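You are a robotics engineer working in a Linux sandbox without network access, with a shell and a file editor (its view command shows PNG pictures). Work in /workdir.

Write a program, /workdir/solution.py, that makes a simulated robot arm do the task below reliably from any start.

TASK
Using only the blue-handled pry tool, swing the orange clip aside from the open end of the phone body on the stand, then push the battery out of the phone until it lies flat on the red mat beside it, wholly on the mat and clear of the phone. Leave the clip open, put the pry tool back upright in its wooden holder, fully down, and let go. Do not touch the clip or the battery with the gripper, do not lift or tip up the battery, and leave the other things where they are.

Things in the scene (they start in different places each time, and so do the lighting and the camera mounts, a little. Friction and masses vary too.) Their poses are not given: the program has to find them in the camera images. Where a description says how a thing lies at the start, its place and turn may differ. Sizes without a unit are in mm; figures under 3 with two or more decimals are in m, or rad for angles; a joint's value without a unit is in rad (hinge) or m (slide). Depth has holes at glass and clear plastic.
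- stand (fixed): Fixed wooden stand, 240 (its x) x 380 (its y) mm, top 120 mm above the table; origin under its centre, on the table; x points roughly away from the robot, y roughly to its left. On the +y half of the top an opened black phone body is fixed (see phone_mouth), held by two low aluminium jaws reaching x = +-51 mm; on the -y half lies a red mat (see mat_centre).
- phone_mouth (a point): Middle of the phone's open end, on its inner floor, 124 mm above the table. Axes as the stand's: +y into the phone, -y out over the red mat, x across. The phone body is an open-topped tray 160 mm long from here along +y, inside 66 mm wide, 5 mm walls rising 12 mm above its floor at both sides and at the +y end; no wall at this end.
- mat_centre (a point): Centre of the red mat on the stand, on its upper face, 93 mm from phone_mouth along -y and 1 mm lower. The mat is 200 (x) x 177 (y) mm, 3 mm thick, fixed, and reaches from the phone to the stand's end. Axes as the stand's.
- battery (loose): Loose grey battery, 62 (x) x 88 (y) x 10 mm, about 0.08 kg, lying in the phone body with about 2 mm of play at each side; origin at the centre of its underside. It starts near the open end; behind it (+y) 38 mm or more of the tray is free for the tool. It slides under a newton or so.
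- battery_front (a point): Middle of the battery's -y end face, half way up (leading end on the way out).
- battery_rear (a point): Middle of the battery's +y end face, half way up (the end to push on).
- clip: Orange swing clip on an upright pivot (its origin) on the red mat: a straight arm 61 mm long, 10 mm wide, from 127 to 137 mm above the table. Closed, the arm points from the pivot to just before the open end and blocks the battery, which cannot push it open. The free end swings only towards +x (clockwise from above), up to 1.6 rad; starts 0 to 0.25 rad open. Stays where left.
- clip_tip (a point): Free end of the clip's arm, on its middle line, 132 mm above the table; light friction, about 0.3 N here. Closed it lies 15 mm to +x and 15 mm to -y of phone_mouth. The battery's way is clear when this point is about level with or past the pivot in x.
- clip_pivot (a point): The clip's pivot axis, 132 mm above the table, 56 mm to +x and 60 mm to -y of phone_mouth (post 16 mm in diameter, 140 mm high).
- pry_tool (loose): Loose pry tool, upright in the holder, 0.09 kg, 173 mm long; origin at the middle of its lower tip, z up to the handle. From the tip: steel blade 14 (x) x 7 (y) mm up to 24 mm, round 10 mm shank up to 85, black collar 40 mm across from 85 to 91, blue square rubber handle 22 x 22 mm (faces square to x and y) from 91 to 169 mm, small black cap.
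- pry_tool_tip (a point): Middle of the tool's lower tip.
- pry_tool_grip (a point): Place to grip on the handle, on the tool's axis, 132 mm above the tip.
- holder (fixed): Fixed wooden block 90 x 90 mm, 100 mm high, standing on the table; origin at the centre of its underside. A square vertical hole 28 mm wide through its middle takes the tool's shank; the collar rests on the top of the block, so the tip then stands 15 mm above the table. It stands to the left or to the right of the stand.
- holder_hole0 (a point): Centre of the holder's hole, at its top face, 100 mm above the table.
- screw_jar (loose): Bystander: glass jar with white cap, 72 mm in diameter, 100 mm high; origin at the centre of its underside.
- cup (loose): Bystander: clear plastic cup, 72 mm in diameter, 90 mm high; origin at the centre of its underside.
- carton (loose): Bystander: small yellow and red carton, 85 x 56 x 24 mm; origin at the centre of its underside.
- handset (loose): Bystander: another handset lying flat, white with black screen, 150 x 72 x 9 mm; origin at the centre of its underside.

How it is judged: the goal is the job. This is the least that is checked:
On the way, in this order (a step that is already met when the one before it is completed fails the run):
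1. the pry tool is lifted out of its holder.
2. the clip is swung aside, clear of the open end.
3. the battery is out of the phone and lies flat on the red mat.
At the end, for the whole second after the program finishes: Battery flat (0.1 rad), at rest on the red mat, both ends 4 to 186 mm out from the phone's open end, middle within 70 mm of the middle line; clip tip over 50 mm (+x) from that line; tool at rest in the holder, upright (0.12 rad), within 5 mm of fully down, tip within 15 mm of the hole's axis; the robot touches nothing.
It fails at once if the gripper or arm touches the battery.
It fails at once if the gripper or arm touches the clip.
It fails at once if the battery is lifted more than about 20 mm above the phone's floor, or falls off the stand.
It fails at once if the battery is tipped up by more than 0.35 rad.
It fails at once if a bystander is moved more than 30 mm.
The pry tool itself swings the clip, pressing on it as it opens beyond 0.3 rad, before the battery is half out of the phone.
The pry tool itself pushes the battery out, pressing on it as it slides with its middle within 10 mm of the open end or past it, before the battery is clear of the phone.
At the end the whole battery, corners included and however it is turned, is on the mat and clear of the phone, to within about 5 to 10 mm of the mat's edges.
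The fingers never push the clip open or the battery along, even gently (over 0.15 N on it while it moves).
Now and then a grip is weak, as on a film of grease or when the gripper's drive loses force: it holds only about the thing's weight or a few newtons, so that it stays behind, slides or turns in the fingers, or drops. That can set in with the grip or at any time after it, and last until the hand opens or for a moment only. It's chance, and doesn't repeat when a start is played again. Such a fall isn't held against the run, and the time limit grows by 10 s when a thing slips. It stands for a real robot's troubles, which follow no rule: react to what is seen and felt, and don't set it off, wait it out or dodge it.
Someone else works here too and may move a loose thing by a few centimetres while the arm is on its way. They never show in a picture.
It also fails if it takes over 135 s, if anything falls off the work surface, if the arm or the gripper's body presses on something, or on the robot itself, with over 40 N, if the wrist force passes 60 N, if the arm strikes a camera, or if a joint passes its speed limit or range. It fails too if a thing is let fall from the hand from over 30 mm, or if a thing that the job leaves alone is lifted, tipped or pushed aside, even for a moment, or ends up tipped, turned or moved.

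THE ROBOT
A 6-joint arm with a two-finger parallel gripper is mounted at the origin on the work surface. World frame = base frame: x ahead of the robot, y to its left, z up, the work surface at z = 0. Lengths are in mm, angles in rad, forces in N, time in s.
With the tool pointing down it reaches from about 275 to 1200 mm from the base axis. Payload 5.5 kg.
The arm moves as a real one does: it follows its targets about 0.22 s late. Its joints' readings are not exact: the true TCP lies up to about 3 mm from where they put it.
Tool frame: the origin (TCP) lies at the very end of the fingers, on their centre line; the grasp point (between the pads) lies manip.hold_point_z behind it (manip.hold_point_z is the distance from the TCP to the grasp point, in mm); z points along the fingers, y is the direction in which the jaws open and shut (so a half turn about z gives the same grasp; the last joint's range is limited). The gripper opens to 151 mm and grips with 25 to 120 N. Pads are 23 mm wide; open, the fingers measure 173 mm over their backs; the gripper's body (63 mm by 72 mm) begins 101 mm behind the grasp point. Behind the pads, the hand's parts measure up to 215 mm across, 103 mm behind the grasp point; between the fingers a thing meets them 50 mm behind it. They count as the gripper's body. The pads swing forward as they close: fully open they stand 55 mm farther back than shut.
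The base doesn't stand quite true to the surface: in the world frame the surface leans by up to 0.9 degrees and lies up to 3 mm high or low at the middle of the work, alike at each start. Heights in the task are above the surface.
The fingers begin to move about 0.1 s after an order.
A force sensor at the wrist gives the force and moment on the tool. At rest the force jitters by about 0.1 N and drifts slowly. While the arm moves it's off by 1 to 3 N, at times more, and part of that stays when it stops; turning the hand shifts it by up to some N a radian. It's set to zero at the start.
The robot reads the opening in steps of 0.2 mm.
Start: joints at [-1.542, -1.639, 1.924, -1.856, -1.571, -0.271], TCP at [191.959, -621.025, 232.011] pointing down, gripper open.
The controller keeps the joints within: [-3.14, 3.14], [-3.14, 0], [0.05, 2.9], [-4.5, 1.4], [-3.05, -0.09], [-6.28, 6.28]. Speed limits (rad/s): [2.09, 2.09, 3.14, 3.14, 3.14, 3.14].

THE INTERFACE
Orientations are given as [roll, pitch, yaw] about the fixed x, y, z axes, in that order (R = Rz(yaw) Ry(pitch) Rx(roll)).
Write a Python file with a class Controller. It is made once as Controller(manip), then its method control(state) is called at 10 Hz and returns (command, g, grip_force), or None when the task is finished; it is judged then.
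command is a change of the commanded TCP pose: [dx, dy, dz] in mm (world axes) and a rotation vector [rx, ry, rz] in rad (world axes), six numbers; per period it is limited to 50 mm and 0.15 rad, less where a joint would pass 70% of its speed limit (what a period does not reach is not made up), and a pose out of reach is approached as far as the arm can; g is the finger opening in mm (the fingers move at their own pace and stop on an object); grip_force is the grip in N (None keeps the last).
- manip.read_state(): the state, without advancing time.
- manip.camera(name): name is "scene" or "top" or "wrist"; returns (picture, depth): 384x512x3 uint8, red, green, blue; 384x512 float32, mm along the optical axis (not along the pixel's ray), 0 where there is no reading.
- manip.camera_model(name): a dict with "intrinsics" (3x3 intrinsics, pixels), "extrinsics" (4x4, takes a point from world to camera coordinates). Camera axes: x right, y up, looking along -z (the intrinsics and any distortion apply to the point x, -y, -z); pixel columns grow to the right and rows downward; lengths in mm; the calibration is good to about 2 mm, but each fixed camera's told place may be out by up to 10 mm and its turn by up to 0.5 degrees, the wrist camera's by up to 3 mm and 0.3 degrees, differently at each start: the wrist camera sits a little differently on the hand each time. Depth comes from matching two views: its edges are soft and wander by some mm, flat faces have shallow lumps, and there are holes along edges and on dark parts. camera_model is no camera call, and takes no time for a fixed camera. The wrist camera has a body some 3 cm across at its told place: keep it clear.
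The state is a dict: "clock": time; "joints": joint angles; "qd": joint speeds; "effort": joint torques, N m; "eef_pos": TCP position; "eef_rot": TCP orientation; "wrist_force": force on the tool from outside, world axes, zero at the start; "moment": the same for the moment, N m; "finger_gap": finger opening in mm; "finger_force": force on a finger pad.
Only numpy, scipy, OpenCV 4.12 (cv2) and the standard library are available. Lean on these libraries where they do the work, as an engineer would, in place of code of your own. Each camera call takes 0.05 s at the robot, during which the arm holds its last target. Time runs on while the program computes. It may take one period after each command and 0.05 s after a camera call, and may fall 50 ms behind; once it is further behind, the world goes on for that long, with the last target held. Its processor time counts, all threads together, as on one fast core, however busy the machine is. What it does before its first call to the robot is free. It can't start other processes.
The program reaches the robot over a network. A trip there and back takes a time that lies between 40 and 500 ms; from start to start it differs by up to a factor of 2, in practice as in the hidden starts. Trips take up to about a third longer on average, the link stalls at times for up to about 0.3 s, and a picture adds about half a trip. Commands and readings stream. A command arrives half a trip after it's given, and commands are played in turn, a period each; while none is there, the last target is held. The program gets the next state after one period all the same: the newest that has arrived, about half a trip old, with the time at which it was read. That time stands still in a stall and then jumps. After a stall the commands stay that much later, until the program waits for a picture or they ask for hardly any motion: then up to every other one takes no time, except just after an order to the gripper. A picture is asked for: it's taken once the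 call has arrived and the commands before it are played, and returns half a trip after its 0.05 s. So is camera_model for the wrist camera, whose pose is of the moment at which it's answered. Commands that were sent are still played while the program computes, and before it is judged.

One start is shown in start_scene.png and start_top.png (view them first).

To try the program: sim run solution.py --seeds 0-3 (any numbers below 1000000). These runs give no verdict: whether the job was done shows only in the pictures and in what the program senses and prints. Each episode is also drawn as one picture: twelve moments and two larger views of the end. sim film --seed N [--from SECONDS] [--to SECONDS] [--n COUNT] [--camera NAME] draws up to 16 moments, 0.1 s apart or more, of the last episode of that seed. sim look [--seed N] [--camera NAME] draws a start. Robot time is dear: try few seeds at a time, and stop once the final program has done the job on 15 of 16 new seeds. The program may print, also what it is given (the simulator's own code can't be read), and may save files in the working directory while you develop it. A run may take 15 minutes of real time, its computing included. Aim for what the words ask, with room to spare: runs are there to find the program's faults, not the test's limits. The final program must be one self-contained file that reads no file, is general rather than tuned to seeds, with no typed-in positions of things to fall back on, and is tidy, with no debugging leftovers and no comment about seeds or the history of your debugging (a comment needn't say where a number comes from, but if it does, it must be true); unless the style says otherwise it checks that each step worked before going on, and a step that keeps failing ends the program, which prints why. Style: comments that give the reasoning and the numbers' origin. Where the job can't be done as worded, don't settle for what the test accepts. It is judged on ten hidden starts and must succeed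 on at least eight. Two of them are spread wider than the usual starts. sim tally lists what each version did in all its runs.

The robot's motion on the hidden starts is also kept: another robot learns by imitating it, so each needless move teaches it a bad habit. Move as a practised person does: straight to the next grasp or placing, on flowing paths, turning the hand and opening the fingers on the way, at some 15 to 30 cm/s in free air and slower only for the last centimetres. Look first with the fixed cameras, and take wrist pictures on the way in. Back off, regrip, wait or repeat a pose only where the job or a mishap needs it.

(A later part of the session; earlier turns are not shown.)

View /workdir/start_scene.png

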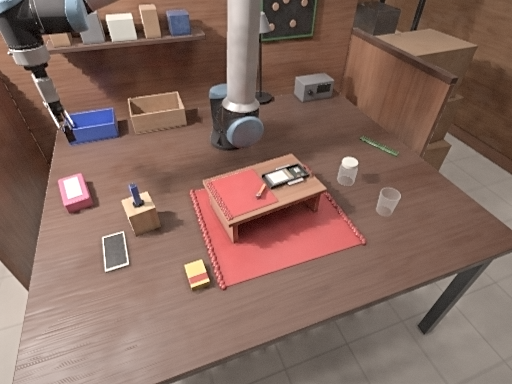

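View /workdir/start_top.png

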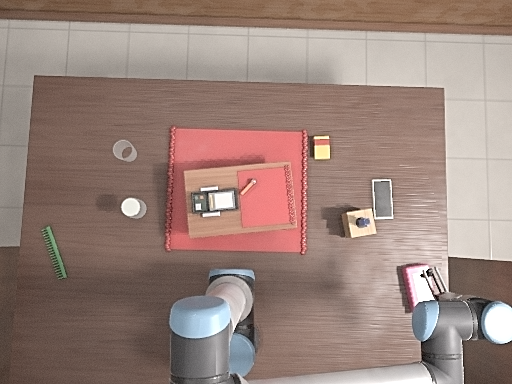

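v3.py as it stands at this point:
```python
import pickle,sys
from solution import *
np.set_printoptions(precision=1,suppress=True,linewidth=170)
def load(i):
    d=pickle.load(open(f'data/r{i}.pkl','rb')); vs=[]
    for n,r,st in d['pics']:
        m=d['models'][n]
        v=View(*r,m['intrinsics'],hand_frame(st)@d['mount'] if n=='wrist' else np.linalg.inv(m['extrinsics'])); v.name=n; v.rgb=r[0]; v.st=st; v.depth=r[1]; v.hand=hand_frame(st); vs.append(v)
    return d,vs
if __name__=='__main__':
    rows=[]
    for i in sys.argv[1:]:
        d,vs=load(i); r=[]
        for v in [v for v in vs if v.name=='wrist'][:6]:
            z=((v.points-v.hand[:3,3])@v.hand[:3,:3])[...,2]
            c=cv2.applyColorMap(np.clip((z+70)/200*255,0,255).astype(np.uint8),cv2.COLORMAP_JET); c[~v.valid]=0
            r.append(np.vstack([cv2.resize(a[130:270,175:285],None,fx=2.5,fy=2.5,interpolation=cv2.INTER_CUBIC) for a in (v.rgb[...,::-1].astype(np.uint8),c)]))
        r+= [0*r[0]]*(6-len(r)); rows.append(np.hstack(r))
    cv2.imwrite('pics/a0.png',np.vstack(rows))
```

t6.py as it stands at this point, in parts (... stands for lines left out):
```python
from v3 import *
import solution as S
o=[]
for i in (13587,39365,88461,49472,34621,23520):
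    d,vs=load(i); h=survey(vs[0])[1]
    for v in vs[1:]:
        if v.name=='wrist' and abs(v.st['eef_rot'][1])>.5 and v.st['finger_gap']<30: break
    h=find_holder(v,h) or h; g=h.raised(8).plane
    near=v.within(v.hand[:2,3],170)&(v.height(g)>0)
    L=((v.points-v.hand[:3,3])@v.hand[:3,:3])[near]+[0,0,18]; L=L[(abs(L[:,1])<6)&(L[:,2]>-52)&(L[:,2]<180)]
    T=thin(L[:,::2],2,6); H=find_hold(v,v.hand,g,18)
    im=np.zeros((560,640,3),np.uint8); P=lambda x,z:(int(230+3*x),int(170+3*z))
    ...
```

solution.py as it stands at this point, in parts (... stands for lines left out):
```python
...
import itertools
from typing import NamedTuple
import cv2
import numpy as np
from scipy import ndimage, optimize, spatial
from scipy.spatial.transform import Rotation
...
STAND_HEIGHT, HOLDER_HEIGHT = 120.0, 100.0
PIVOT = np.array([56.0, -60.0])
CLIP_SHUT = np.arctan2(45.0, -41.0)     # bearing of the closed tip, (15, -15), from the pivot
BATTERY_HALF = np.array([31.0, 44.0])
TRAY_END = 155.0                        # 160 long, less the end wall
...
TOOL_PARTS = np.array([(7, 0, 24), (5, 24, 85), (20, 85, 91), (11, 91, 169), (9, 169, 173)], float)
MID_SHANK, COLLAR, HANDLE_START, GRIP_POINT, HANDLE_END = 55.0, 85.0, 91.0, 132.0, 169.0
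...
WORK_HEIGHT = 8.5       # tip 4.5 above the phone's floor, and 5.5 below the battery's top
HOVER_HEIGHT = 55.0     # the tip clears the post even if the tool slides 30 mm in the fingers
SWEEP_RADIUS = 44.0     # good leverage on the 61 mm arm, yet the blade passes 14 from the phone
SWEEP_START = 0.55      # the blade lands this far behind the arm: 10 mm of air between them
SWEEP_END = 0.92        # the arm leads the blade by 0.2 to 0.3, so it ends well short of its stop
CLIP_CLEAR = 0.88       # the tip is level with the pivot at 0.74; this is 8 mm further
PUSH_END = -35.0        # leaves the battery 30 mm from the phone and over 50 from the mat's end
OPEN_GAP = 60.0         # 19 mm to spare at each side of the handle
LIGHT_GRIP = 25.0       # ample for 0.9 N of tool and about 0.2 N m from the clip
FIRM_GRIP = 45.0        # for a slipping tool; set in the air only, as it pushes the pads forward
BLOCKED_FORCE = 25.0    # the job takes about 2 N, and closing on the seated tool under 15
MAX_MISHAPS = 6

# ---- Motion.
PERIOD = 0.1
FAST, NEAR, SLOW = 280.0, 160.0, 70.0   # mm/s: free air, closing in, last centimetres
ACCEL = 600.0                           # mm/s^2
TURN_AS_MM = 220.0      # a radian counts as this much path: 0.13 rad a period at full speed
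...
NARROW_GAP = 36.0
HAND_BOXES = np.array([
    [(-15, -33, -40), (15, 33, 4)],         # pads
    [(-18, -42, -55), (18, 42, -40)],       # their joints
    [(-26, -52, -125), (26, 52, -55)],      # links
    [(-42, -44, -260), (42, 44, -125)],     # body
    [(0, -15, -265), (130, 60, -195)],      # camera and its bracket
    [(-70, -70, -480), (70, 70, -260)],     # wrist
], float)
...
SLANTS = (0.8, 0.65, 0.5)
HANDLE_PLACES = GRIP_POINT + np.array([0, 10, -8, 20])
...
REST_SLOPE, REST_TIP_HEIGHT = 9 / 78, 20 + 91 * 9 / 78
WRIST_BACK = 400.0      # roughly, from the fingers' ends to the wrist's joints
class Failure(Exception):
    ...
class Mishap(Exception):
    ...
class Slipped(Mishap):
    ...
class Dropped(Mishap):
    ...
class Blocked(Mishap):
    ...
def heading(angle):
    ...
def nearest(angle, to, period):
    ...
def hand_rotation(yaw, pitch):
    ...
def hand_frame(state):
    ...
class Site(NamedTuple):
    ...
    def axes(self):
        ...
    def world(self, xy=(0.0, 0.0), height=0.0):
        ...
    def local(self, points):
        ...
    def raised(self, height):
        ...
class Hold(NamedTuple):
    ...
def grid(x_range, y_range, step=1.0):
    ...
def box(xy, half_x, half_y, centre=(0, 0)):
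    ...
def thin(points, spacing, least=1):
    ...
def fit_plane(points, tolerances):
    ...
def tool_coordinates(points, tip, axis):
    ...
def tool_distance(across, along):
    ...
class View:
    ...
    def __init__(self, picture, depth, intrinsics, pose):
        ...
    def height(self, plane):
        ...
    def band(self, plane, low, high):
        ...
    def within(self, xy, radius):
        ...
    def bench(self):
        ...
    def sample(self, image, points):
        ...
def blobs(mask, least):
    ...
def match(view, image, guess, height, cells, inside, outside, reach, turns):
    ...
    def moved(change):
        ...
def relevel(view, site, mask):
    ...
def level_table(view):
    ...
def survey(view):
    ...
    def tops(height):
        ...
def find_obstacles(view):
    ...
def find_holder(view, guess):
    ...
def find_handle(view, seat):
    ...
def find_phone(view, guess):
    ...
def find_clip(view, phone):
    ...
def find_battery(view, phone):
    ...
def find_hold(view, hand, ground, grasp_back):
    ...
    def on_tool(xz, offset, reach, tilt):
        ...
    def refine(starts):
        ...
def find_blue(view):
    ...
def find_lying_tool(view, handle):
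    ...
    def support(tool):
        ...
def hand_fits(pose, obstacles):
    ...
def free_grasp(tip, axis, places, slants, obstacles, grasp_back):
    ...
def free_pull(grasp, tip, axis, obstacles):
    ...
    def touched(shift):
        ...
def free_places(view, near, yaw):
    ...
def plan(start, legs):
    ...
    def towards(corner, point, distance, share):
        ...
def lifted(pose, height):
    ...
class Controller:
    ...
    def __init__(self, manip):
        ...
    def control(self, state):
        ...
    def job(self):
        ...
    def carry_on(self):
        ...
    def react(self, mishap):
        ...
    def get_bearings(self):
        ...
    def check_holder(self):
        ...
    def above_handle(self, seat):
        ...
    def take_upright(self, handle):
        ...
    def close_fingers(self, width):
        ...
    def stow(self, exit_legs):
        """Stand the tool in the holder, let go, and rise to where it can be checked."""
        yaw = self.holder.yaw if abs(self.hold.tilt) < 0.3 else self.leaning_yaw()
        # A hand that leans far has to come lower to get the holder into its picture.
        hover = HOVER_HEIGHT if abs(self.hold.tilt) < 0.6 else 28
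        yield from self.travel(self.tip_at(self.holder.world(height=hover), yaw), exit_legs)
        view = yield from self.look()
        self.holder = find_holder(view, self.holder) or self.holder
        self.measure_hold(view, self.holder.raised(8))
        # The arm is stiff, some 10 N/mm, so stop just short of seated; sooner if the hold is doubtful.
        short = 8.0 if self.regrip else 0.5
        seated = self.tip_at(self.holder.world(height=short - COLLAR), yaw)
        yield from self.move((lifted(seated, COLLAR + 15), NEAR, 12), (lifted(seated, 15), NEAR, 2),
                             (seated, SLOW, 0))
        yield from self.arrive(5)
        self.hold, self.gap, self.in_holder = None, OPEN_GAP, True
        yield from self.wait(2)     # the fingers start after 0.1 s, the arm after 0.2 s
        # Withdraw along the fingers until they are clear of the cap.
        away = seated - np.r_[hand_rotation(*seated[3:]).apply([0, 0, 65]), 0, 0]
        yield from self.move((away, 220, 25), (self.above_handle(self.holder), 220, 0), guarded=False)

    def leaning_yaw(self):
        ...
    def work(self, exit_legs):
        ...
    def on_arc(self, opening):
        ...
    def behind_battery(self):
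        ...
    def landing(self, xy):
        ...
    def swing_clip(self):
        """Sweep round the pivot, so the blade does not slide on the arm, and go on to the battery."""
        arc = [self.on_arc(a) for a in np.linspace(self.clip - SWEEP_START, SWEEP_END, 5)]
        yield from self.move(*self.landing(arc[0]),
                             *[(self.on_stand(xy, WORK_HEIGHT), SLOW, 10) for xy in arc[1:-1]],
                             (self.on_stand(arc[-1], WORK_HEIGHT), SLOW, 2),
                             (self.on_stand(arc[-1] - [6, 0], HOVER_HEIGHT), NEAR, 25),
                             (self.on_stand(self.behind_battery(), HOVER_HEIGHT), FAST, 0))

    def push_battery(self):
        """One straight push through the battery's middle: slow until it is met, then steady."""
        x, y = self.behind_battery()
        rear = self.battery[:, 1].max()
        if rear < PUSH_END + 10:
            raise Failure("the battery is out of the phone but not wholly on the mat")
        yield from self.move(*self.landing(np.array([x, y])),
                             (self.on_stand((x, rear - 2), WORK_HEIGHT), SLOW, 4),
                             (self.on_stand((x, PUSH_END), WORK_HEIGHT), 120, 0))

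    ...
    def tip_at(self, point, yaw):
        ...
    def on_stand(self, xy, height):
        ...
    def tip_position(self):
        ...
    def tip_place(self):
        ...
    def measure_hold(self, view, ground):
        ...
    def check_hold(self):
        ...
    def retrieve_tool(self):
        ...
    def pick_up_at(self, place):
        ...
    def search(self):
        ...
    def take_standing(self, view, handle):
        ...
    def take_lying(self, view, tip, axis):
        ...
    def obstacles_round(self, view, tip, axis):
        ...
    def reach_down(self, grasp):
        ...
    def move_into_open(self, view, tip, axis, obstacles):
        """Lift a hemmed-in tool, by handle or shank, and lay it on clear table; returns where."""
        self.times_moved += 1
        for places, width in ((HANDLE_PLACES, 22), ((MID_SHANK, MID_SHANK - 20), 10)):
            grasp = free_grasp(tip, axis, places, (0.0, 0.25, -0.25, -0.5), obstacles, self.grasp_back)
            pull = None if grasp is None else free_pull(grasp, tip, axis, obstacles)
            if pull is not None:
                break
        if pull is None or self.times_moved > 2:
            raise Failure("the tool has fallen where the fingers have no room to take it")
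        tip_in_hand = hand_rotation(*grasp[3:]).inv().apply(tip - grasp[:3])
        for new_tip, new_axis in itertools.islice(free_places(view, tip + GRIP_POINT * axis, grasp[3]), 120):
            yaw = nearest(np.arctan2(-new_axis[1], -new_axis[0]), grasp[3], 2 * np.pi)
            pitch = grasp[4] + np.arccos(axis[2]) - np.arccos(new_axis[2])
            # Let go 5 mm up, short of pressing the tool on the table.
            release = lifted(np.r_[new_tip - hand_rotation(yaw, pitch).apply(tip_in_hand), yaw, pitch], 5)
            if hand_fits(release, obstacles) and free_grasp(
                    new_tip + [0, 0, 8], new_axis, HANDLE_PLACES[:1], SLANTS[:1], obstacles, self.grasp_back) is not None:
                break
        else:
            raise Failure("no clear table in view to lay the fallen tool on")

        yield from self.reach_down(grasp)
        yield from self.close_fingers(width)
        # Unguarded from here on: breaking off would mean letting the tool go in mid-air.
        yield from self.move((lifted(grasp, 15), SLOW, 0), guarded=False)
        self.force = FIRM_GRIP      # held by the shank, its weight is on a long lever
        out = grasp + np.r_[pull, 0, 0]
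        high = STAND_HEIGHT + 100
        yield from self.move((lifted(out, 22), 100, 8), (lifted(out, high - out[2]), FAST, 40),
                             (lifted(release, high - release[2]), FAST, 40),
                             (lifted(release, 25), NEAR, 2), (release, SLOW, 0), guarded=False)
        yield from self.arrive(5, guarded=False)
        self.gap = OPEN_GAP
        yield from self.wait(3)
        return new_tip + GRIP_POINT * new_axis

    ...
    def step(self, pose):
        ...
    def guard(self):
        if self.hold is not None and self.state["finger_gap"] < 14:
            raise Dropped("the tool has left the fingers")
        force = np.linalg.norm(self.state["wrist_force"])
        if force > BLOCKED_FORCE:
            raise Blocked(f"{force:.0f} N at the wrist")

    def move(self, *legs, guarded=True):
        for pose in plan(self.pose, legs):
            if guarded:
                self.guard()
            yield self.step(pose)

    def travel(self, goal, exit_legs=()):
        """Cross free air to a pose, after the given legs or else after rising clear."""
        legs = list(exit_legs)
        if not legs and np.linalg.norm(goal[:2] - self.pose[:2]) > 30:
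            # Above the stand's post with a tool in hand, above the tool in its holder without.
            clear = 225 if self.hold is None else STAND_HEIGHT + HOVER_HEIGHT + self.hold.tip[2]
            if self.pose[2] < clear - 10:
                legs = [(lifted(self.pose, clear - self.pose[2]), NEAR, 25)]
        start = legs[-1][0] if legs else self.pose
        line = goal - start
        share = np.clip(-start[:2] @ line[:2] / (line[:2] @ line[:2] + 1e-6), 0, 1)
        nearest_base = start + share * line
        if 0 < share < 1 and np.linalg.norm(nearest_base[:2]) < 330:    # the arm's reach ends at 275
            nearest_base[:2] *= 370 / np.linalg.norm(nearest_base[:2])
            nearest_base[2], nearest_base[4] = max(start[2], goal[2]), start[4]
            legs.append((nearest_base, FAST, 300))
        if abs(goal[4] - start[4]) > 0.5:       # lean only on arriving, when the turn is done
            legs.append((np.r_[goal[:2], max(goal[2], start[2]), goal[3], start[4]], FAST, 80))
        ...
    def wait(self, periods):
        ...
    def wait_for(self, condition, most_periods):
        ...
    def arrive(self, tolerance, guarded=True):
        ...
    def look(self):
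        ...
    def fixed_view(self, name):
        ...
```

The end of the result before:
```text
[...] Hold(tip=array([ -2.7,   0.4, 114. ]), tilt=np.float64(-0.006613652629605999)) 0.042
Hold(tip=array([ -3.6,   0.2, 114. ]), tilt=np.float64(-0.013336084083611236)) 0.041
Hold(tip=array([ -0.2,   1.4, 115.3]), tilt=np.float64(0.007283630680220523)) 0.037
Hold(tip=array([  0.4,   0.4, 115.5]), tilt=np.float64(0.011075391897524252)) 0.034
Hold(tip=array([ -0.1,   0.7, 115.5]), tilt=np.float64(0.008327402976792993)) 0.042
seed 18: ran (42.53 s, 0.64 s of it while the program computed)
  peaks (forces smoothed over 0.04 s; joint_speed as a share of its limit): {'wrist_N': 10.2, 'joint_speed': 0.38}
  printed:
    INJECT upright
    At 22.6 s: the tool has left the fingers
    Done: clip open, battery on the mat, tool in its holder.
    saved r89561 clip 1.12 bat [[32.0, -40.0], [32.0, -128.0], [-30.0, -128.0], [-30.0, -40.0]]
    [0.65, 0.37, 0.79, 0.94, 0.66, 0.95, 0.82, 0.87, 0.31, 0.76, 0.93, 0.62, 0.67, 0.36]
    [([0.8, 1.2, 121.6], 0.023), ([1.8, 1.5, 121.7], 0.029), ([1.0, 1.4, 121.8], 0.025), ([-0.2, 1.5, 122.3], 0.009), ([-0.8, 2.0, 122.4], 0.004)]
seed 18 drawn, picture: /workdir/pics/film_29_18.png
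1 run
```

```bash
cd /workdir; python3 - <<'E'
from v3 import *
import glob
d,vs=load(89561)
for st,p,g,n in d['log']:
    if 8.5<st['clock']<12 or 30<st['clock']<33: print(round(st['clock'],2),st['eef_pos'],st['wrist_force'],round(st['finger_gap'],1),round(st['finger_force'],1),g,n)
h=survey(vs[0])[1]
for v in (vs[1],vs[-2],vs[-1]): print(find_holder(v,h).world(),v.hand[:3,3])
E
```

```text
8.51 [366.  398.2 138.4] [ 0.4 -0.7 -1. ] 58.6 0.0 0.0 2
8.61 [366.  398.2 135.7] [ 0.4 -0.5 -0.3] 43.0 0.0 0.0 2
8.7 [366.  398.2 134.5] [-0.  -0.5 -0.1] 28.4 0.0 0.0 2
8.81 [366.4 398.4 134.3] [-1.  -1.6  7.8] 21.3 25.6 0.0 2
8.91 [366.5 398.4 134.3] [-1.5 -1.9  9.2] 21.3 25.7 0.0 2
8.98 [366.6 398.5 134.3] [-1.4 -2.   9.5] 21.3 25.7 0.0 2
9.11 [366.6 398.5 134.3] [-1.5 -2.  10. ] 21.3 25.8 0.0 2
9.21 [366.6 398.5 134.3] [-1.4 -1.9  9.9] 21.3 25.8 0.0 2
9.31 [366.6 398.5 134.2] [-1.4 -1.9 10. ] 21.3 25.8 0.0 2
9.41 [366.5 398.5 134.3] [ 0.3 -0.4  4.3] 21.3 25.2 0.0 2
9.51 [366.  398.2 135.1] [ 0.1 -0.4 -1.7] 21.3 24.7 0.0 2
9.61 [365.8 398.1 139.7] [-0.2 -0.2 -1.7] 21.3 24.7 0.0 2
9.7 [365.9 398.1 148. ] [ 0.4 -0.7 -2.3] 21.3 24.7 0.0 2
9.8 [366.1 398.2 162.1] [ 0.   0.5 -2.2] 21.3 24.7 0.0 2
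9.9 [366.4 398.4 180.1] [ 0.3 -0.1 -0.5] 21.3 24.7 0.0 2
10.0 [366.6 398.5 200.3] [ 0.6 -0.2 -0.6] 21.3 24.7 0.0 2
10.11 [366.8 398.2 223.2] [-0.1  0.4 -1.1] 21.3 24.7 0.0 2
10.2 [367.5 396.  242.4] [-0.1 -0.1 -0.1] 21.3 24.7 0.0 2
10.31 [369.3 389.2 261.9] [-0.8  0.6 -0.7] 21.3 24.7 0.0 2
10.4 [372.1 378.4 273.9] [-0.7  0.6  0.6] 21.3 24.7 0.0 2
10.49 [376.3 362.7 281.4] [0.3 0.6 0.1] 21.3 24.7 0.0 2
10.57 [381.  344.9 285.1] [-0.5  0.7 -0.4] 21.3 24.7 0.0 2
10.71 [389.5 312.6 287.5] [-0.2 -0.8 -0.6] 21.3 24.7 0.0 2
10.81 [396.2 287.1 288.2] [ 0.1 -0.1 -1.1] 21.3 24.7 0.0 2
10.91 [403.1 261.1 288.4] [ 0.6 -1.3 -1. ] 21.3 24.7 0.0 2
11.01 [409.9 235.  288.5] [ 1.2 -1.  -2.1] 21.3 24.7 0.0 2
11.08 [415.  215.4 288.5] [ 1.1 -0.5 -0.9] 21.3 24.7 0.0 2
11.2 [423.  184.8 288.5] [ 0.7 -0.3  0. ] 21.3 24.7 0.0 2
11.31 [430.4 156.3 288.4] [ 0.1 -0.  -0.2] 21.3 24.7 0.0 2
11.4 [436.6 132.3 288.4] [-0.6 -0.6  0.1] 21.3 24.7 0.0 2
11.5 [443.5 106.1 288.4] [ 0.4 -0.   0.3] 21.3 24.7 0.0 2
11.59 [449.7  82.  288.4] [1.  0.7 0.3] 21.3 24.7 0.0 2
11.71 [457.7  51.4 288.4] [ 0.5  0.2 -0.6] 21.3 24.7 0.0 2
11.81 [464.5  25.2 288.4] [ 0.5  1.  -1.7] 21.3 24.7 0.0 2
11.91 [471.   -0.4 288.4] [-0.   0.6 -2.3] 21.3 24.9 0.0 2
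30.05 [476.4 -55.  241.5] [-0.2  0.3  8.4] 21.3 25.6 0.0 7
30.15 [476.5 -55.  241.5] [-0.5  0.6  9.4] 21.3 25.8 0.0 7
30.26 [476.5 -55.  241.5] [-0.4  0.7  9.9] 21.3 25.9 0.0 7
30.36 [476.5 -55.  241.4] [-0.7  0.7 10.1] 21.3 25.9 0.0 7
30.41 [476.5 -55.  241.4] [-0.7  0.6 10.1] 21.3 25.9 0.0 7
30.57 [476.4 -55.  241.5] [-0.3  0.2  6.4] 21.3 25.5 0.0 7
30.66 [475.9 -54.8 242.1] [ 0.1 -0.4 -2.1] 21.3 24.6 0.0 7
30.76 [475.8 -54.7 246.2] [-0.   0.1 -1.9] 21.3 24.6 0.0 7
30.87 [475.8 -54.7 256.1] [ 0.3 -0.9 -1.8] 21.3 24.7 0.0 7
30.96 [476.  -54.8 269.3] [ 0.1 -0.6 -1.7] 21.3 24.7 0.0 7
31.04 [476.2 -54.9 284.3] [-0.   0.  -1.4] 21.3 24.7 0.0 7
31.17 [476.4 -55.  309.5] [ 0.4  0.2 -0.4] 21.3 24.6 0.0 7
31.27 [476.6 -55.  330.8] [ 0.1  0.2 -0.8] 21.3 24.6 0.0 7
31.37 [476.8 -54.2 352. ] [-0.4 -0.6 -0.4] 21.3 24.6 0.0 7
31.45 [477.3 -52.3 367.7] [-0.  -1.4  0. ] 21.3 24.6 0.0 7
31.56 [478.3 -48.1 382.4] [ 0.4 -0.   0.8] 21.3 24.6 0.0 7
31.66 [479.4 -43.4 388.4] [ 0.4 -0.3  0.7] 21.3 24.6 0.0 7
31.77 [480.6 -38.9 386. ] [0.1 0.1 0.8] 21.3 24.6 0.0 7
31.87 [481.4 -35.9 375.8] [-0.7 -0.2  1.5] 21.3 24.6 0.0 7
31.97 [482.  -33.9 359.3] [0.2 0.3 0.4] 21.3 24.6 0.0 7
32.06 [482.3 -33.  341.7] [-0.  -0.1 -0.8] 21.3 24.6 0.0 7
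32.16 [482.2 -32.4 323.6] [ 0.2 -0.3 -1.1] 21.3 24.6 0.0 7
32.25 [482.1 -32.1 310.3] [ 0.3 -0.1 -2.3] 21.3 24.6 0.0 8
[362.8 398.1 104.5] [366.2 395.3 228.6]
[361.8 397.8 104.8] [362.4 399.5 281.8]
[362.5 398.6 104.8] [361.4 398.7 229.7]
```

```bash
cd /workdir; python3 - <<'E'
s=open('t6.py').read()
s=s.replace("for i in (13587,39365,88461,49472,34621,23520):","for i,k in ((89561,2),(89561,4),(89561,-2),(88461,9),(78150,2),(78150,5)):")
i=s.index("    for v in vs[1:]"); j=s.index("    near=")
s=s[:i]+"    v=vs[k]; g=np.array([0,0,140.])\n"+s[j:]
s=s.replace("print(H,","print(v.st['finger_gap'],v.st['eef_pos'],H,")
exec(s)
d,vs=load(89561); v=vs[1]; h=find_holder(v,survey(vs[0])[1]); print(np.percentile(v.height(h.plane)[v.band(h.plane,74,96)&v.within(h.xy,35)],75))
for st,p,g,n in d['log'][-32:]: print(round(st['clock'],2),st['eef_pos'],st['wrist_force'],round(st['finger_gap'],1))
E
```

View /workdir/pics/a0.png

```text
21.12 [488.5 -73.5 288.3] Hold(tip=array([  0.8,   1.2, 121.6]), tilt=np.float64(0.022843275582288682)) 64 1.0
21.12 [475.2 -51.8 251.8] Hold(tip=array([  1. ,   1.4, 121.8]), tilt=np.float64(0.02502400829809178)) 66 0.9696969696969697
21.12 [362.4 399.5 281.8] Hold(tip=array([ -0.8,   2. , 122.4]), tilt=np.float64(0.004424199939195569)) 58 1.0
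21.12 [537.2 100.5 297.4] Hold(tip=array([ -0.2,   2.3, 122.3]), tilt=np.float64(0.009578582614287241)) 64 1.0
21.312 [566.8 -94.6 288.1] Hold(tip=array([ -0.2,   1.4, 115.3]), tilt=np.float64(0.007283630680220523)) 63 1.0
21.312 [ 584.2 -364.4  264.6] Hold(tip=array([  0. ,   1.4, 115.5]), tilt=np.float64(0.008971453884806942)) 62 1.0
86.19697607307114
37.07 [362.4 399.6 281.7] [ 0.1 -0.6 -0.9] 21.1
37.16 [362.4 399.6 281.8] [ 0.  -0.6 -0.8] 21.1
37.27 [362.4 399.6 281.3] [ 0.2 -0.6 -0.6] 21.1
37.37 [362.5 399.7 279.4] [-0.3 -0.5 -0.1] 21.1
37.46 [362.5 399.9 274.7] [ 0.3 -0.7 -0.4] 21.1
37.52 [362.4 400.1 269.1] [ 0.5 -0.5  0.2] 21.1
37.64 [362.1 400.5 255.8] [-0.1 -0.3 -0.3] 21.1
37.73 [361.9 400.7 244. ] [-0.3 -0.8 -1.7] 21.1
37.87 [361.8 400.9 227.6] [-0.2  0.1 -0.5] 21.1
37.95 [361.8 400.9 216.2] [-0.4 -0.4 -0.9] 21.1
38.04 [361.8 401.  203.2] [ 0.6 -0.4 -0.1] 21.1
38.17 [361.8 401.  185.1] [ 0.3 -0.4 -1.3] 21.1
38.25 [361.7 400.9 174.1] [ 0.8 -0.4 -1.4] 21.1
38.35 [361.6 400.9 163.3] [-0.1 -0.5 -1.2] 21.1
38.46 [361.5 400.8 154.2] [-0.2 -0.5 -1.5] 21.1
38.53 [361.4 400.8 149.5] [ 0.1 -0.4 -1.2] 21.1
38.65 [361.4 400.7 145.3] [ 0.  -0.5 -1.3] 21.1
38.77 [361.4 400.7 143.6] [ 0.3 -0.6 -0.8] 21.1
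38.86 [361.4 400.8 143. ] [ 0.4 -0.5 -0.9] 21.1
38.95 [361.4 400.8 142.8] [ 0.2 -0.6 -0.9] 21.1
39.07 [361.4 400.8 142.7] [ 0.4 -0.5 -0.9] 21.1
39.17 [361.4 400.8 142.6] [ 0.3 -0.4 -0.8] 21.1
39.27 [361.4 400.8 142.6] [ 0.2 -0.6 -0.8] 21.7
39.36 [361.5 400.8 142.7] [ 0.1 -0.6  0.2] 35.3
39.47 [361.5 400.8 142.8] [ 0.2 -0.4  0.1] 52.8
39.56 [361.4 400.8 143.9] [ 0.5 -0.4 -0.5] 59.9
39.66 [361.4 400.7 147.9] [-0.1 -0.2 -0.5] 59.9
39.76 [361.4 400.8 156.1] [ 0.6 -0.4 -0.8] 59.9
39.87 [361.6 400.8 170.4] [ 1.3 -0.7 -0.2] 59.9
39.95 [361.8 400.8 183.9] [ 0.8 -1.5  0.7] 59.9
40.02 [362.  400.7 196.1] [ 1.1 -0.9  0.4] 59.9
40.14 [362.  400.1 211.9] [ 0.5 -0.6  1.4] 59.9
```

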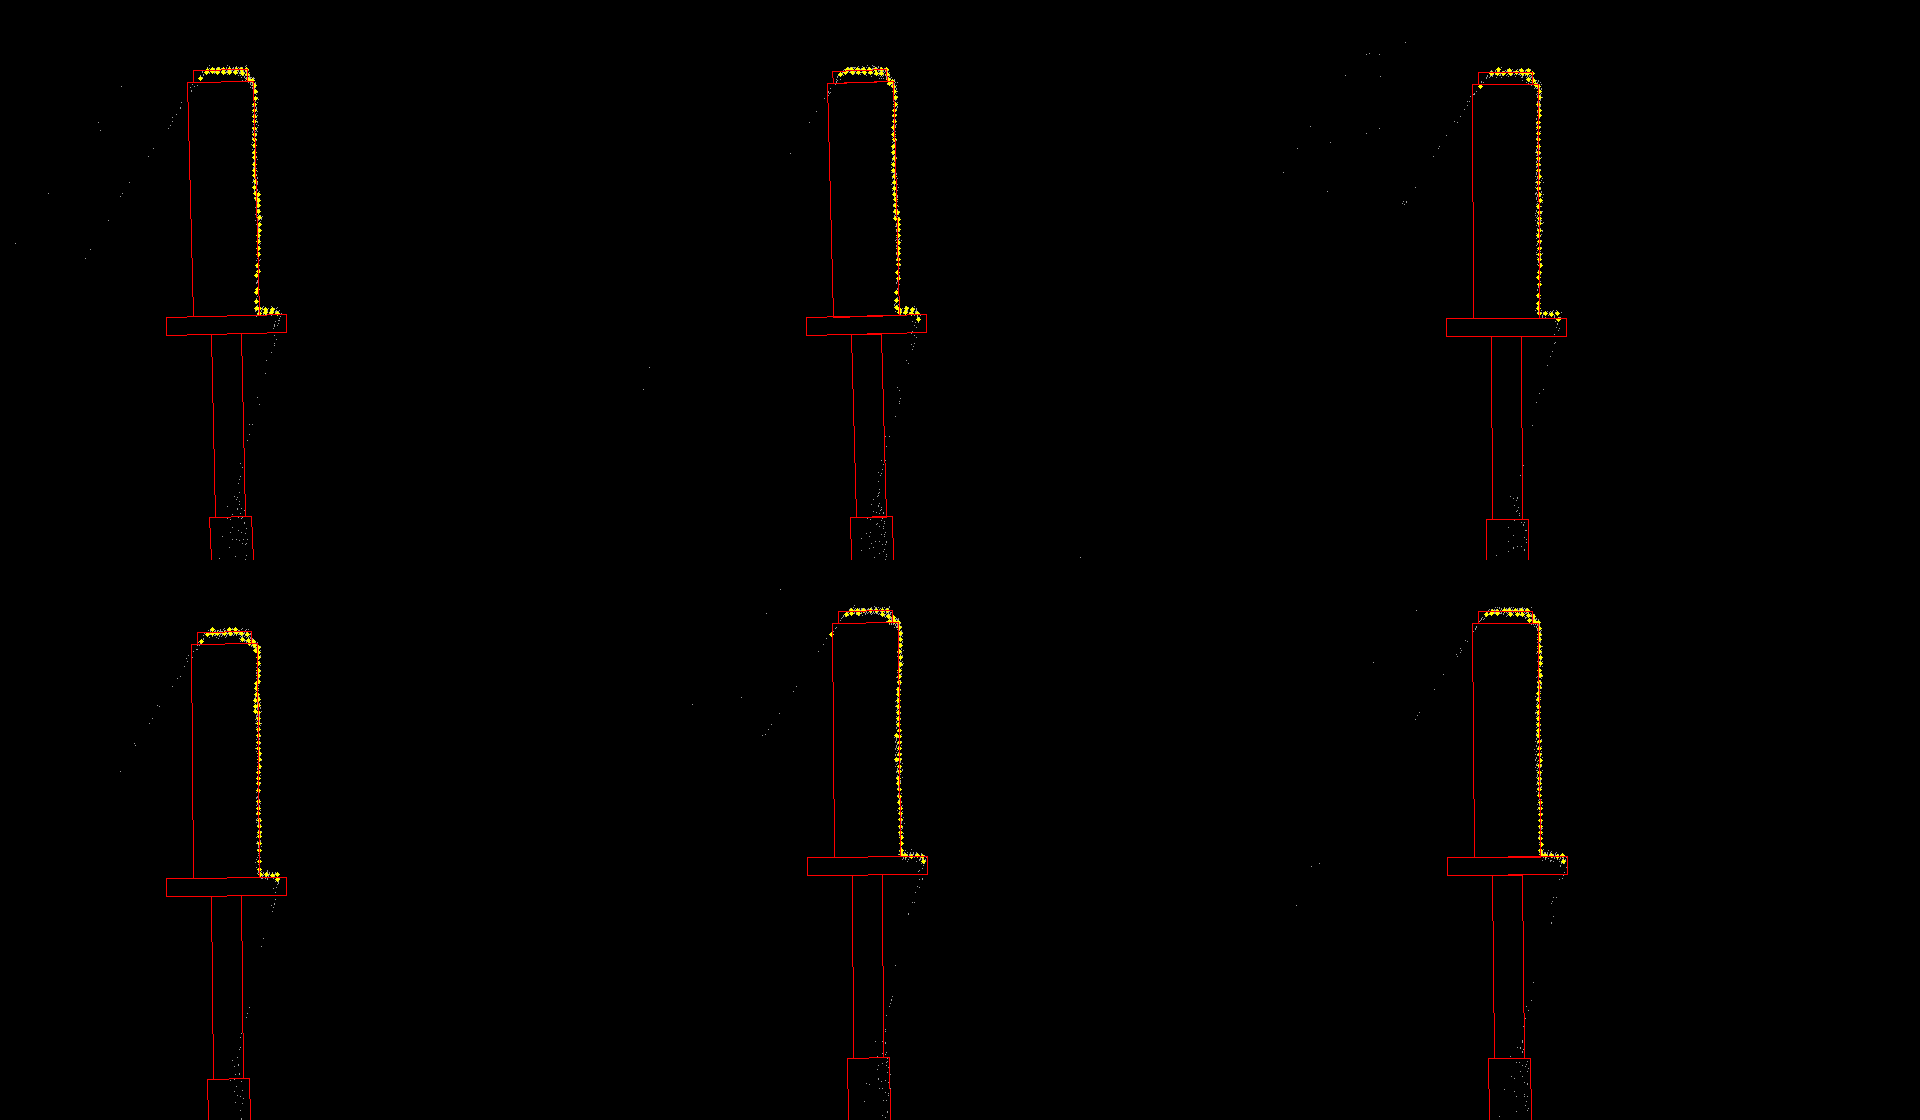

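```bash
cd /workdir; python3 - <<'E'
import pickle,glob,numpy as np
for f in glob.glob('data/r*.pkl'):
    L=pickle.load(open(f,'rb'))['log']; ev=[]
    for a,b in zip(L,L[1:]):
        if b[2]==0 and a[0]['finger_force']>20 and 19<b[0]['finger_gap']<22.3 and (b[0]['finger_force']<18 or b[0]['finger_force']>a[0]['finger_force']+4): ev.append((round(b[0]['clock'],1),round(b[0]['finger_force'],1)))
    if ev: print(f,ev)
L=pickle.load(open('data/r89561.pkl','rb'))['log']
print([(round(s['clock'],1),round(s['finger_force'],1),round(s['finger_gap'],1)) for s,*_ in L if 11.8<s['clock']<14 or 32<s['clock']<37])
E
```

```text
data/r81487.pkl [(10.2, 8.2)]
data/r19847.pkl [(9.5, 7.6)]
data/r23520.pkl [(29.9, 26.3), (33.4, 16.6), (41.4, 2.5)]
data/r5132.pkl [(10.3, 7.9)]
data/r89561.pkl [(12.0, 8.6), (33.2, 32.2)]
data/r5945.pkl [(18.9, 34.2)]
data/r13764.pkl [(14.1, 80.5)]
data/r88461.pkl [(32.3, 12.4), (38.9, 9.4)]
[(11.8, 24.7, 21.3), (11.9, 24.9, 21.3), (12.0, 8.6, 21.7), (12.1, 8.0, 21.7), (12.2, 32.3, 21.1), (13.2, 32.3, 21.1), (13.3, 32.3, 21.1), (13.4, 32.3, 21.1), (13.5, 32.3, 21.1), (13.6, 32.3, 21.1), (13.7, 32.3, 21.1), (13.8, 32.3, 21.1), (13.9, 32.3, 21.1), (32.1, 24.6, 21.3), (32.2, 24.6, 21.3), (32.2, 24.6, 21.3), (33.2, 32.2, 21.1), (33.4, 32.2, 21.1), (33.5, 32.2, 21.1), (33.5, 32.2, 21.1), (33.6, 32.2, 21.1), (33.8, 32.2, 21.1), (33.8, 32.2, 21.1), (33.9, 32.2, 21.1), (34.0, 32.3, 21.1), (34.1, 32.3, 21.1), (34.2, 32.3, 21.1), (34.4, 32.3, 21.1), (34.4, 32.3, 21.1), (34.5, 32.3, 21.1), (34.6, 32.3, 21.1), (34.7, 32.3, 21.1), (34.8, 32.3, 21.1), (35.0, 32.3, 21.1), (35.0, 32.3, 21.1), (35.1, 32.3, 21.1), (35.2, 32.3, 21.1), (35.4, 32.3, 21.1), (35.5, 32.3, 21.1), (35.5, 32.3, 21.1), (35.6, 32.3, 21.1), (35.8, 32.3, 21.1), (35.8, 32.3, 21.1), (36.8, 32.3, 21.1), (36.9, 32.3, 21.1), (37.0, 32.3, 21.1)]
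```

```bash
cd /workdir; python3 - <<'E'
s=open('solution.py').read()
def rep(a,b):
    global s
    assert s.count(a)==1,a
    s=s.replace(a,b)
rep('''    def move(self, *legs, guarded=True):
        for pose in plan(self.pose, legs):
            if guarded:
                self.guard()
            yield self.step(pose)
''','''    def move(self, *legs, guarded=True):
        for pose in plan(self.pose, legs):
            if guarded:
                self.guard()
            yield self.step(pose)

    def move_as_measured(self, *legs):
        """A move that brings the tool down, trusting the hold seen in the last picture.

        The pad force is steady to about 1 N unless the grip gives way; if it does, the
        tool may hang lower than measured, so the descent is broken off for a new look.
        """
        grip = self.state["finger_force"]
        for pose in plan(self.pose, legs):
            self.guard()
            if pose[2] < self.pose[2] - 1 and abs(self.state["finger_force"] - grip) > 4:
                raise Mishap("the grip faltered on the way down")
            yield self.step(pose)
''')
rep('''        yield from self.move((lifted(seated, COLLAR + 15), NEAR, 12), (lifted(seated, 15), NEAR, 2),
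                             (seated, SLOW, 0))''','''        yield from self.move_as_measured(
            (lifted(seated, COLLAR + 15), NEAR, 12), (lifted(seated, 15), NEAR, 2), (seated, SLOW, 0))''')
rep('''        yield from self.move(*self.landing(arc[0]),
                             *[(self.on_stand(xy, WORK_HEIGHT), SLOW, 10) for xy in arc[1:-1]],
                             (self.on_stand(arc[-1], WORK_HEIGHT), SLOW, 2),
                             (self.on_stand(arc[-1] - [6, 0], HOVER_HEIGHT), NEAR, 25),
                             (self.on_stand(self.behind_battery(), HOVER_HEIGHT), FAST, 0))''','''        yield from self.move_as_measured(
            *self.landing(arc[0]),
            *[(self.on_stand(xy, WORK_HEIGHT), SLOW, 10) for xy in arc[1:-1]],
            (self.on_stand(arc[-1], WORK_HEIGHT), SLOW, 2),
            (self.on_stand(arc[-1] - [6, 0], HOVER_HEIGHT), NEAR, 25),
            (self.on_stand(self.behind_battery(), HOVER_HEIGHT), FAST, 0))''')
rep('''        yield from self.move(*self.landing(np.array([x, y])),
                             (self.on_stand((x, rear - 2), WORK_HEIGHT), SLOW, 4),
                             (self.on_stand((x, PUSH_END), WORK_HEIGHT), 120, 0))''','''        yield from self.move_as_measured(
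            *self.landing(np.array([x, y])),
            (self.on_stand((x, rear - 2), WORK_HEIGHT), SLOW, 4),
            (self.on_stand((x, PUSH_END), WORK_HEIGHT), 120, 0))''')
rep("short = 8.0 if self.regrip else 0.5","short = 8.0 if self.regrip else 1.5")
rep("MAX_MISHAPS = 6","MAX_MISHAPS = 8")
rep('''            if hand_fits(release, obstacles) and free_grasp(
                    new_tip + [0, 0, 8], new_axis, HANDLE_PLACES[:1], SLANTS[:1], obstacles, self.grasp_back) is not None:
''','''            # Raised, since only what stands round the new place matters here, not its floor.
            retake = free_grasp(new_tip + [0, 0, 8], new_axis, [GRIP_POINT], SLANTS[:1], obstacles, self.grasp_back)
            if retake is not None and hand_fits(release, obstacles):
''')
open('solution.py','w').write(s)
E
awk 'length>120' solution.py; python3 -m pyflakes solution.py 2>&1 | head; sim run solution.py --seeds 100-103
```

```text
seed 100: ran (28.29 s, 0.43 s of it while the program computed)
  peaks (forces smoothed over 0.04 s; joint_speed as a share of its limit): {'wrist_N': 10.94, 'joint_speed': 0.39}
  printed:
    Done: clip open, battery on the mat, tool in its holder.
seed 101: ran (30.17 s, 0.45 s of it while the program computed)
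  peaks (forces smoothed over 0.04 s; joint_speed as a share of its limit): {'wrist_N': 9.85, 'joint_speed': 0.39}
  printed:
    Done: clip open, battery on the mat, tool in its holder.
seed 102: ran (42.15 s, 0.7 s of it while the program computed)
  peaks (forces smoothed over 0.04 s; joint_speed as a share of its limit): {'wrist_N': 11.22, 'joint_speed': 0.31}
  printed:
    At 13.2 s: the tool has slipped (tip 16 mm off, tilt -0.10)
    Done: clip open, battery on the mat, tool in its holder.
seed 103: ran (28.68 s, 0.47 s of it while the program computed)
  peaks (forces smoothed over 0.04 s; joint_speed as a share of its limit): {'wrist_N': 8.79, 'joint_speed': 0.39}
  printed:
    Done: clip open, battery on the mat, tool in its holder.
seed 100 drawn, picture: /workdir/pics/film_33_100.png
seed 101 drawn, picture: /workdir/pics/film_33_101.png
seed 102 drawn, picture: /workdir/pics/film_33_102.png
seed 103 drawn, picture: /workdir/pics/film_33_103.png
4 run
```

View /workdir/pics/film_33_102.png

```bash
cd /workdir; sim run solution.py --seeds 104-109
```

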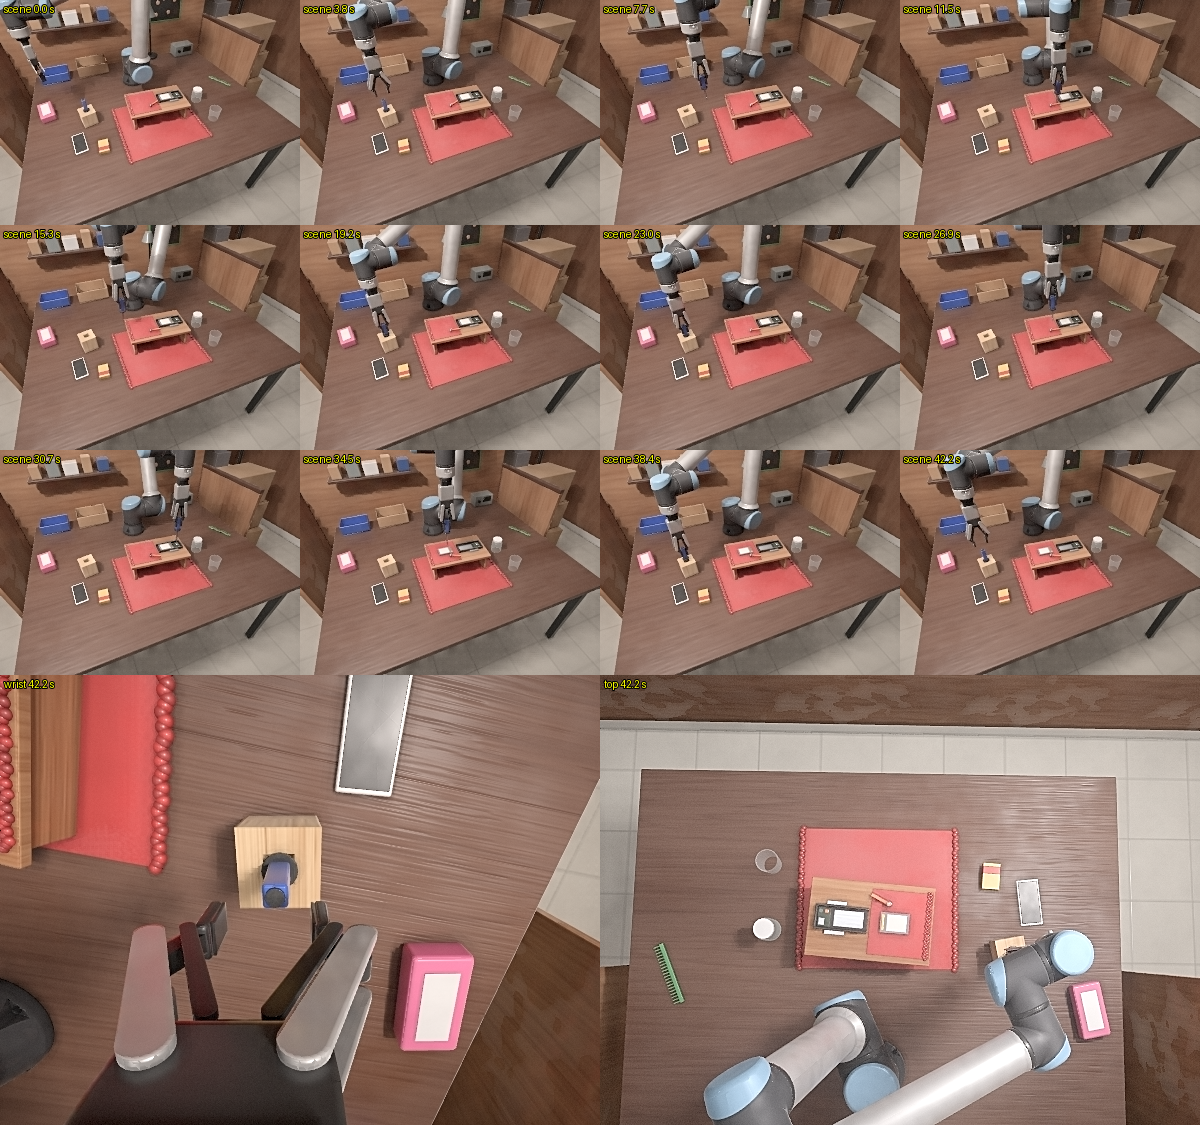

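```text
seed 104: ran (24.61 s, 0.46 s of it while the program computed)
  peaks (forces smoothed over 0.04 s; joint_speed as a share of its limit): {'wrist_N': 11.18, 'joint_speed': 0.23}
  printed:
    Done: clip open, battery on the mat, tool in its holder.
seed 105: ran (27.68 s, 0.51 s of it while the program computed)
  peaks (forces smoothed over 0.04 s; joint_speed as a share of its limit): {'wrist_N': 11.32, 'joint_speed': 0.26}
  printed:
    Done: clip open, battery on the mat, tool in its holder.
seed 106: ran (25.93 s, 0.53 s of it while the program computed)
  peaks (forces smoothed over 0.04 s; joint_speed as a share of its limit): {'wrist_N': 12.6, 'joint_speed': 0.26}
  printed:
    Done: clip open, battery on the mat, tool in its holder.
seed 107: ran (26.47 s, 0.48 s of it while the program computed)
  peaks (forces smoothed over 0.04 s; joint_speed as a share of its limit): {'wrist_N': 12.3, 'joint_speed': 0.25}
  printed:
    Done: clip open, battery on the mat, tool in its holder.
seed 108: ran (26.72 s, 0.46 s of it while the program computed)
  peaks (forces smoothed over 0.04 s; joint_speed as a share of its limit): {'wrist_N': 9.73, 'joint_speed': 0.38}
  printed:
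    Done: clip open, battery on the mat, tool in its holder.
seed 109: ran (24.83 s, 0.58 s of it while the program computed)
  peaks (forces smoothed over 0.04 s; joint_speed as a share of its limit): {'wrist_N': 9.28, 'joint_speed': 0.23}
  printed:
    At 8.8 s: the grip faltered on the way down
    Done: clip open, battery on the mat, tool in its holder.
seed 104 drawn, picture: /workdir/pics/film_39_104.png
seed 105 drawn, picture: /workdir/pics/film_39_105.png
seed 106 drawn, picture: /workdir/pics/film_39_106.png
seed 107 drawn, picture: /workdir/pics/film_39_107.png
seed 108 drawn, picture: /workdir/pics/film_39_108.png
seed 109 drawn, picture: /workdir/pics/film_39_109.png
6 run
```

```bash
cd /workdir; sim run solution.py --seeds 110-115; python3 - <<'E'
import cv2,glob,numpy as np
T=[]
for s in range(100,116):
    im=cv2.imread(sorted(glob.glob(f'pics/film_*_{s}.png'))[-1])
    w=cv2.resize(im[675+110:675+270,200:360],(180,180)); t=cv2.resize(im[675+130:675+310,600+160:600+430],(270,180))
    c=np.hstack([w,t]); cv2.putText(c,str(s),(4,16),0,.6,(0,255,255),2); T.append(c)
cv2.imwrite('pics/ends.png',np.vstack([np.hstack(T[i:i+4]) for i in range(0,16,4)]))
E
sim run solution.py --seeds 102; sim tally | tail -4
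```

View /workdir/pics/ends.png

```text
seed 110: ran (27.92 s, 0.43 s of it while the program computed)
  peaks (forces smoothed over 0.04 s; joint_speed as a share of its limit): {'wrist_N': 10.69, 'joint_speed': 0.39}
  printed:
    Done: clip open, battery on the mat, tool in its holder.
seed 111: ran (27.3 s, 0.48 s of it while the program computed)
  peaks (forces smoothed over 0.04 s; joint_speed as a share of its limit): {'wrist_N': 8.85, 'joint_speed': 0.19}
  printed:
    Done: clip open, battery on the mat, tool in its holder.
seed 112: ran (28.92 s, 0.46 s of it while the program computed)
  peaks (forces smoothed over 0.04 s; joint_speed as a share of its limit): {'wrist_N': 9.53, 'joint_speed': 0.23}
  printed:
    Done: clip open, battery on the mat, tool in its holder.
seed 113: ran (31.17 s, 0.48 s of it while the program computed)
  peaks (forces smoothed over 0.04 s; joint_speed as a share of its limit): {'wrist_N': 11.01, 'joint_speed': 0.35}
  printed:
    Done: clip open, battery on the mat, tool in its holder.
seed 114: ran (24.19 s, 0.47 s of it while the program computed)
  peaks (forces smoothed over 0.04 s; joint_speed as a share of its limit): {'wrist_N': 11.1, 'joint_speed': 0.29}
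  printed:
    Done: clip open, battery on the mat, tool in its holder.
seed 115: ran (27.44 s, 0.44 s of it while the program computed)
  peaks (forces smoothed over 0.04 s; joint_speed as a share of its limit): {'wrist_N': 9.93, 'joint_speed': 0.4}
  printed:
    Done: clip open, battery on the mat, tool in its holder.
seed 110 drawn, picture: /workdir/pics/film_45_110.png
seed 111 drawn, picture: /workdir/pics/film_45_111.png
seed 112 drawn, picture: /workdir/pics/film_45_112.png
seed 113 drawn, picture: /workdir/pics/film_45_113.png
seed 114 drawn, picture: /workdir/pics/film_45_114.png
seed 115 drawn, picture: /workdir/pics/film_45_115.png
6 run
seed 102: ran (25.62 s, 0.48 s of it while the program computed)
  peaks (forces smoothed over 0.04 s; joint_speed as a share of its limit): {'wrist_N': 12.87, 'joint_speed': 0.27}
  printed:
    Done: clip open, battery on the mat, tool in its holder.
seed 102 drawn, picture: /workdir/pics/film_46_102.png
1 run
version 8, dev_inject.py: 3 runs, on seeds 14,16-17; peak wrist force 13 N, highest fall 132 mm, largest shift of a thing to be left alone 2 mm
version 9, dev_inject.py: 2 runs, on seeds 16,18; peak wrist force 61 N, highest fall 132 mm, largest shift of a thing to be left alone 7 mm
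version 10, dev_inject.py: 1 runs, on seeds 18; peak wrist force 10 N, highest fall 2 mm, largest shift of a thing to be left alone 0 mm
version 11, solution.py as it stands: 17 runs, on seeds 100-115; peak wrist force 13 N, highest fall 4 mm, largest shift of a thing to be left alone 0 mm
```

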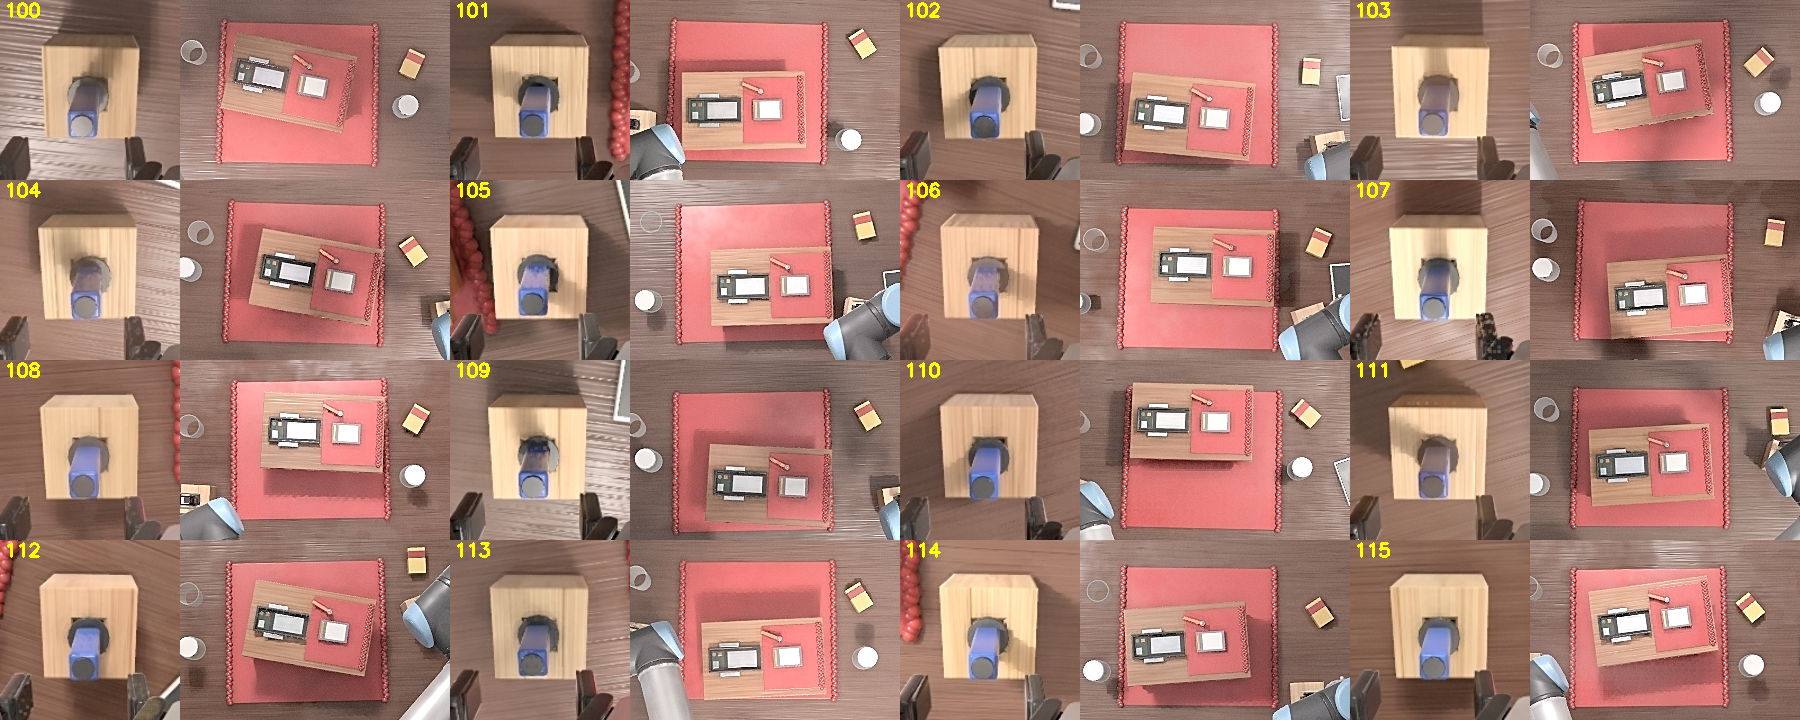

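```bash
cd /workdir; mkdir -p dev; mv base.py core.py ctl.py dev.py dev_inject.py inj.* inject.txt probe*.py t[0-9]*.py v[0-9].py wrap.py data dev/; rm -rf __pycache__; ls; grep -n -i "seed\|debug\|open(\|pickle" solution.py; python3 - <<'E'
import re
s=open('solution.py').read()
print([n for n in set(re.findall(r'def (\w+)',s)+re.findall(r'\b[A-Z][A-Z_]{2,}\b',s)) if len(re.findall(r'\b'+n+r'\b',s))<2])
E
sim tally
```

```text
dev
pics
solution.py
start_scene.png
start_top.png
906:            place = yield from self.move_into_open(view, tip, axis, obstacles)
942:    def move_into_open(self, view, tip, axis, obstacles):
['CC_STAT_AREA', 'control', 'INTER_LINEAR', 'TM_CCORR']
version 1, probe0.py: 2 runs, on seeds 0-1; peak wrist force 0 N, highest fall 0 mm, largest shift of a thing to be left alone 0 mm
version 2, probe1.py: 2 runs, on seeds 4-5; peak wrist force 2 N, highest fall 0 mm, largest shift of a thing to be left alone 0 mm
version 3, dev.py: 3 runs, on seeds 0-2; peak wrist force 15 N, highest fall 0 mm, largest shift of a thing to be left alone 0 mm
version 4, dev.py: 4 runs, on seeds 2-5; peak wrist force 11 N, highest fall 0 mm, largest shift of a thing to be left alone 0 mm
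version 5, dev_inject.py: 4 runs, on seeds 6-9; peak wrist force 61 N, highest fall 139 mm, largest shift of a thing to be left alone 0 mm
version 6, dev_inject.py: 4 runs, on seeds 6,10-12; peak wrist force 25 N, highest fall 139 mm, largest shift of a thing to be left alone 0 mm
version 7, dev_inject.py: 4 runs, on seeds 6,13-15; peak wrist force 12 N, highest fall 133 mm, largest shift of a thing to be left alone 0 mm
version 8, dev_inject.py: 3 runs, on seeds 14,16-17; peak wrist force 13 N, highest fall 132 mm, largest shift of a thing to be left alone 2 mm
version 9, dev_inject.py: 2 runs, on seeds 16,18; peak wrist force 61 N, highest fall 132 mm, largest shift of a thing to be left alone 7 mm
version 10, dev_inject.py: 1 runs, on seeds 18; peak wrist force 10 N, highest fall 2 mm, largest shift of a thing to be left alone 0 mm
version 11, solution.py as it stands: 17 runs, on seeds 100-115; peak wrist force 13 N, highest fall 4 mm, largest shift of a thing to be left alone 0 mm
```

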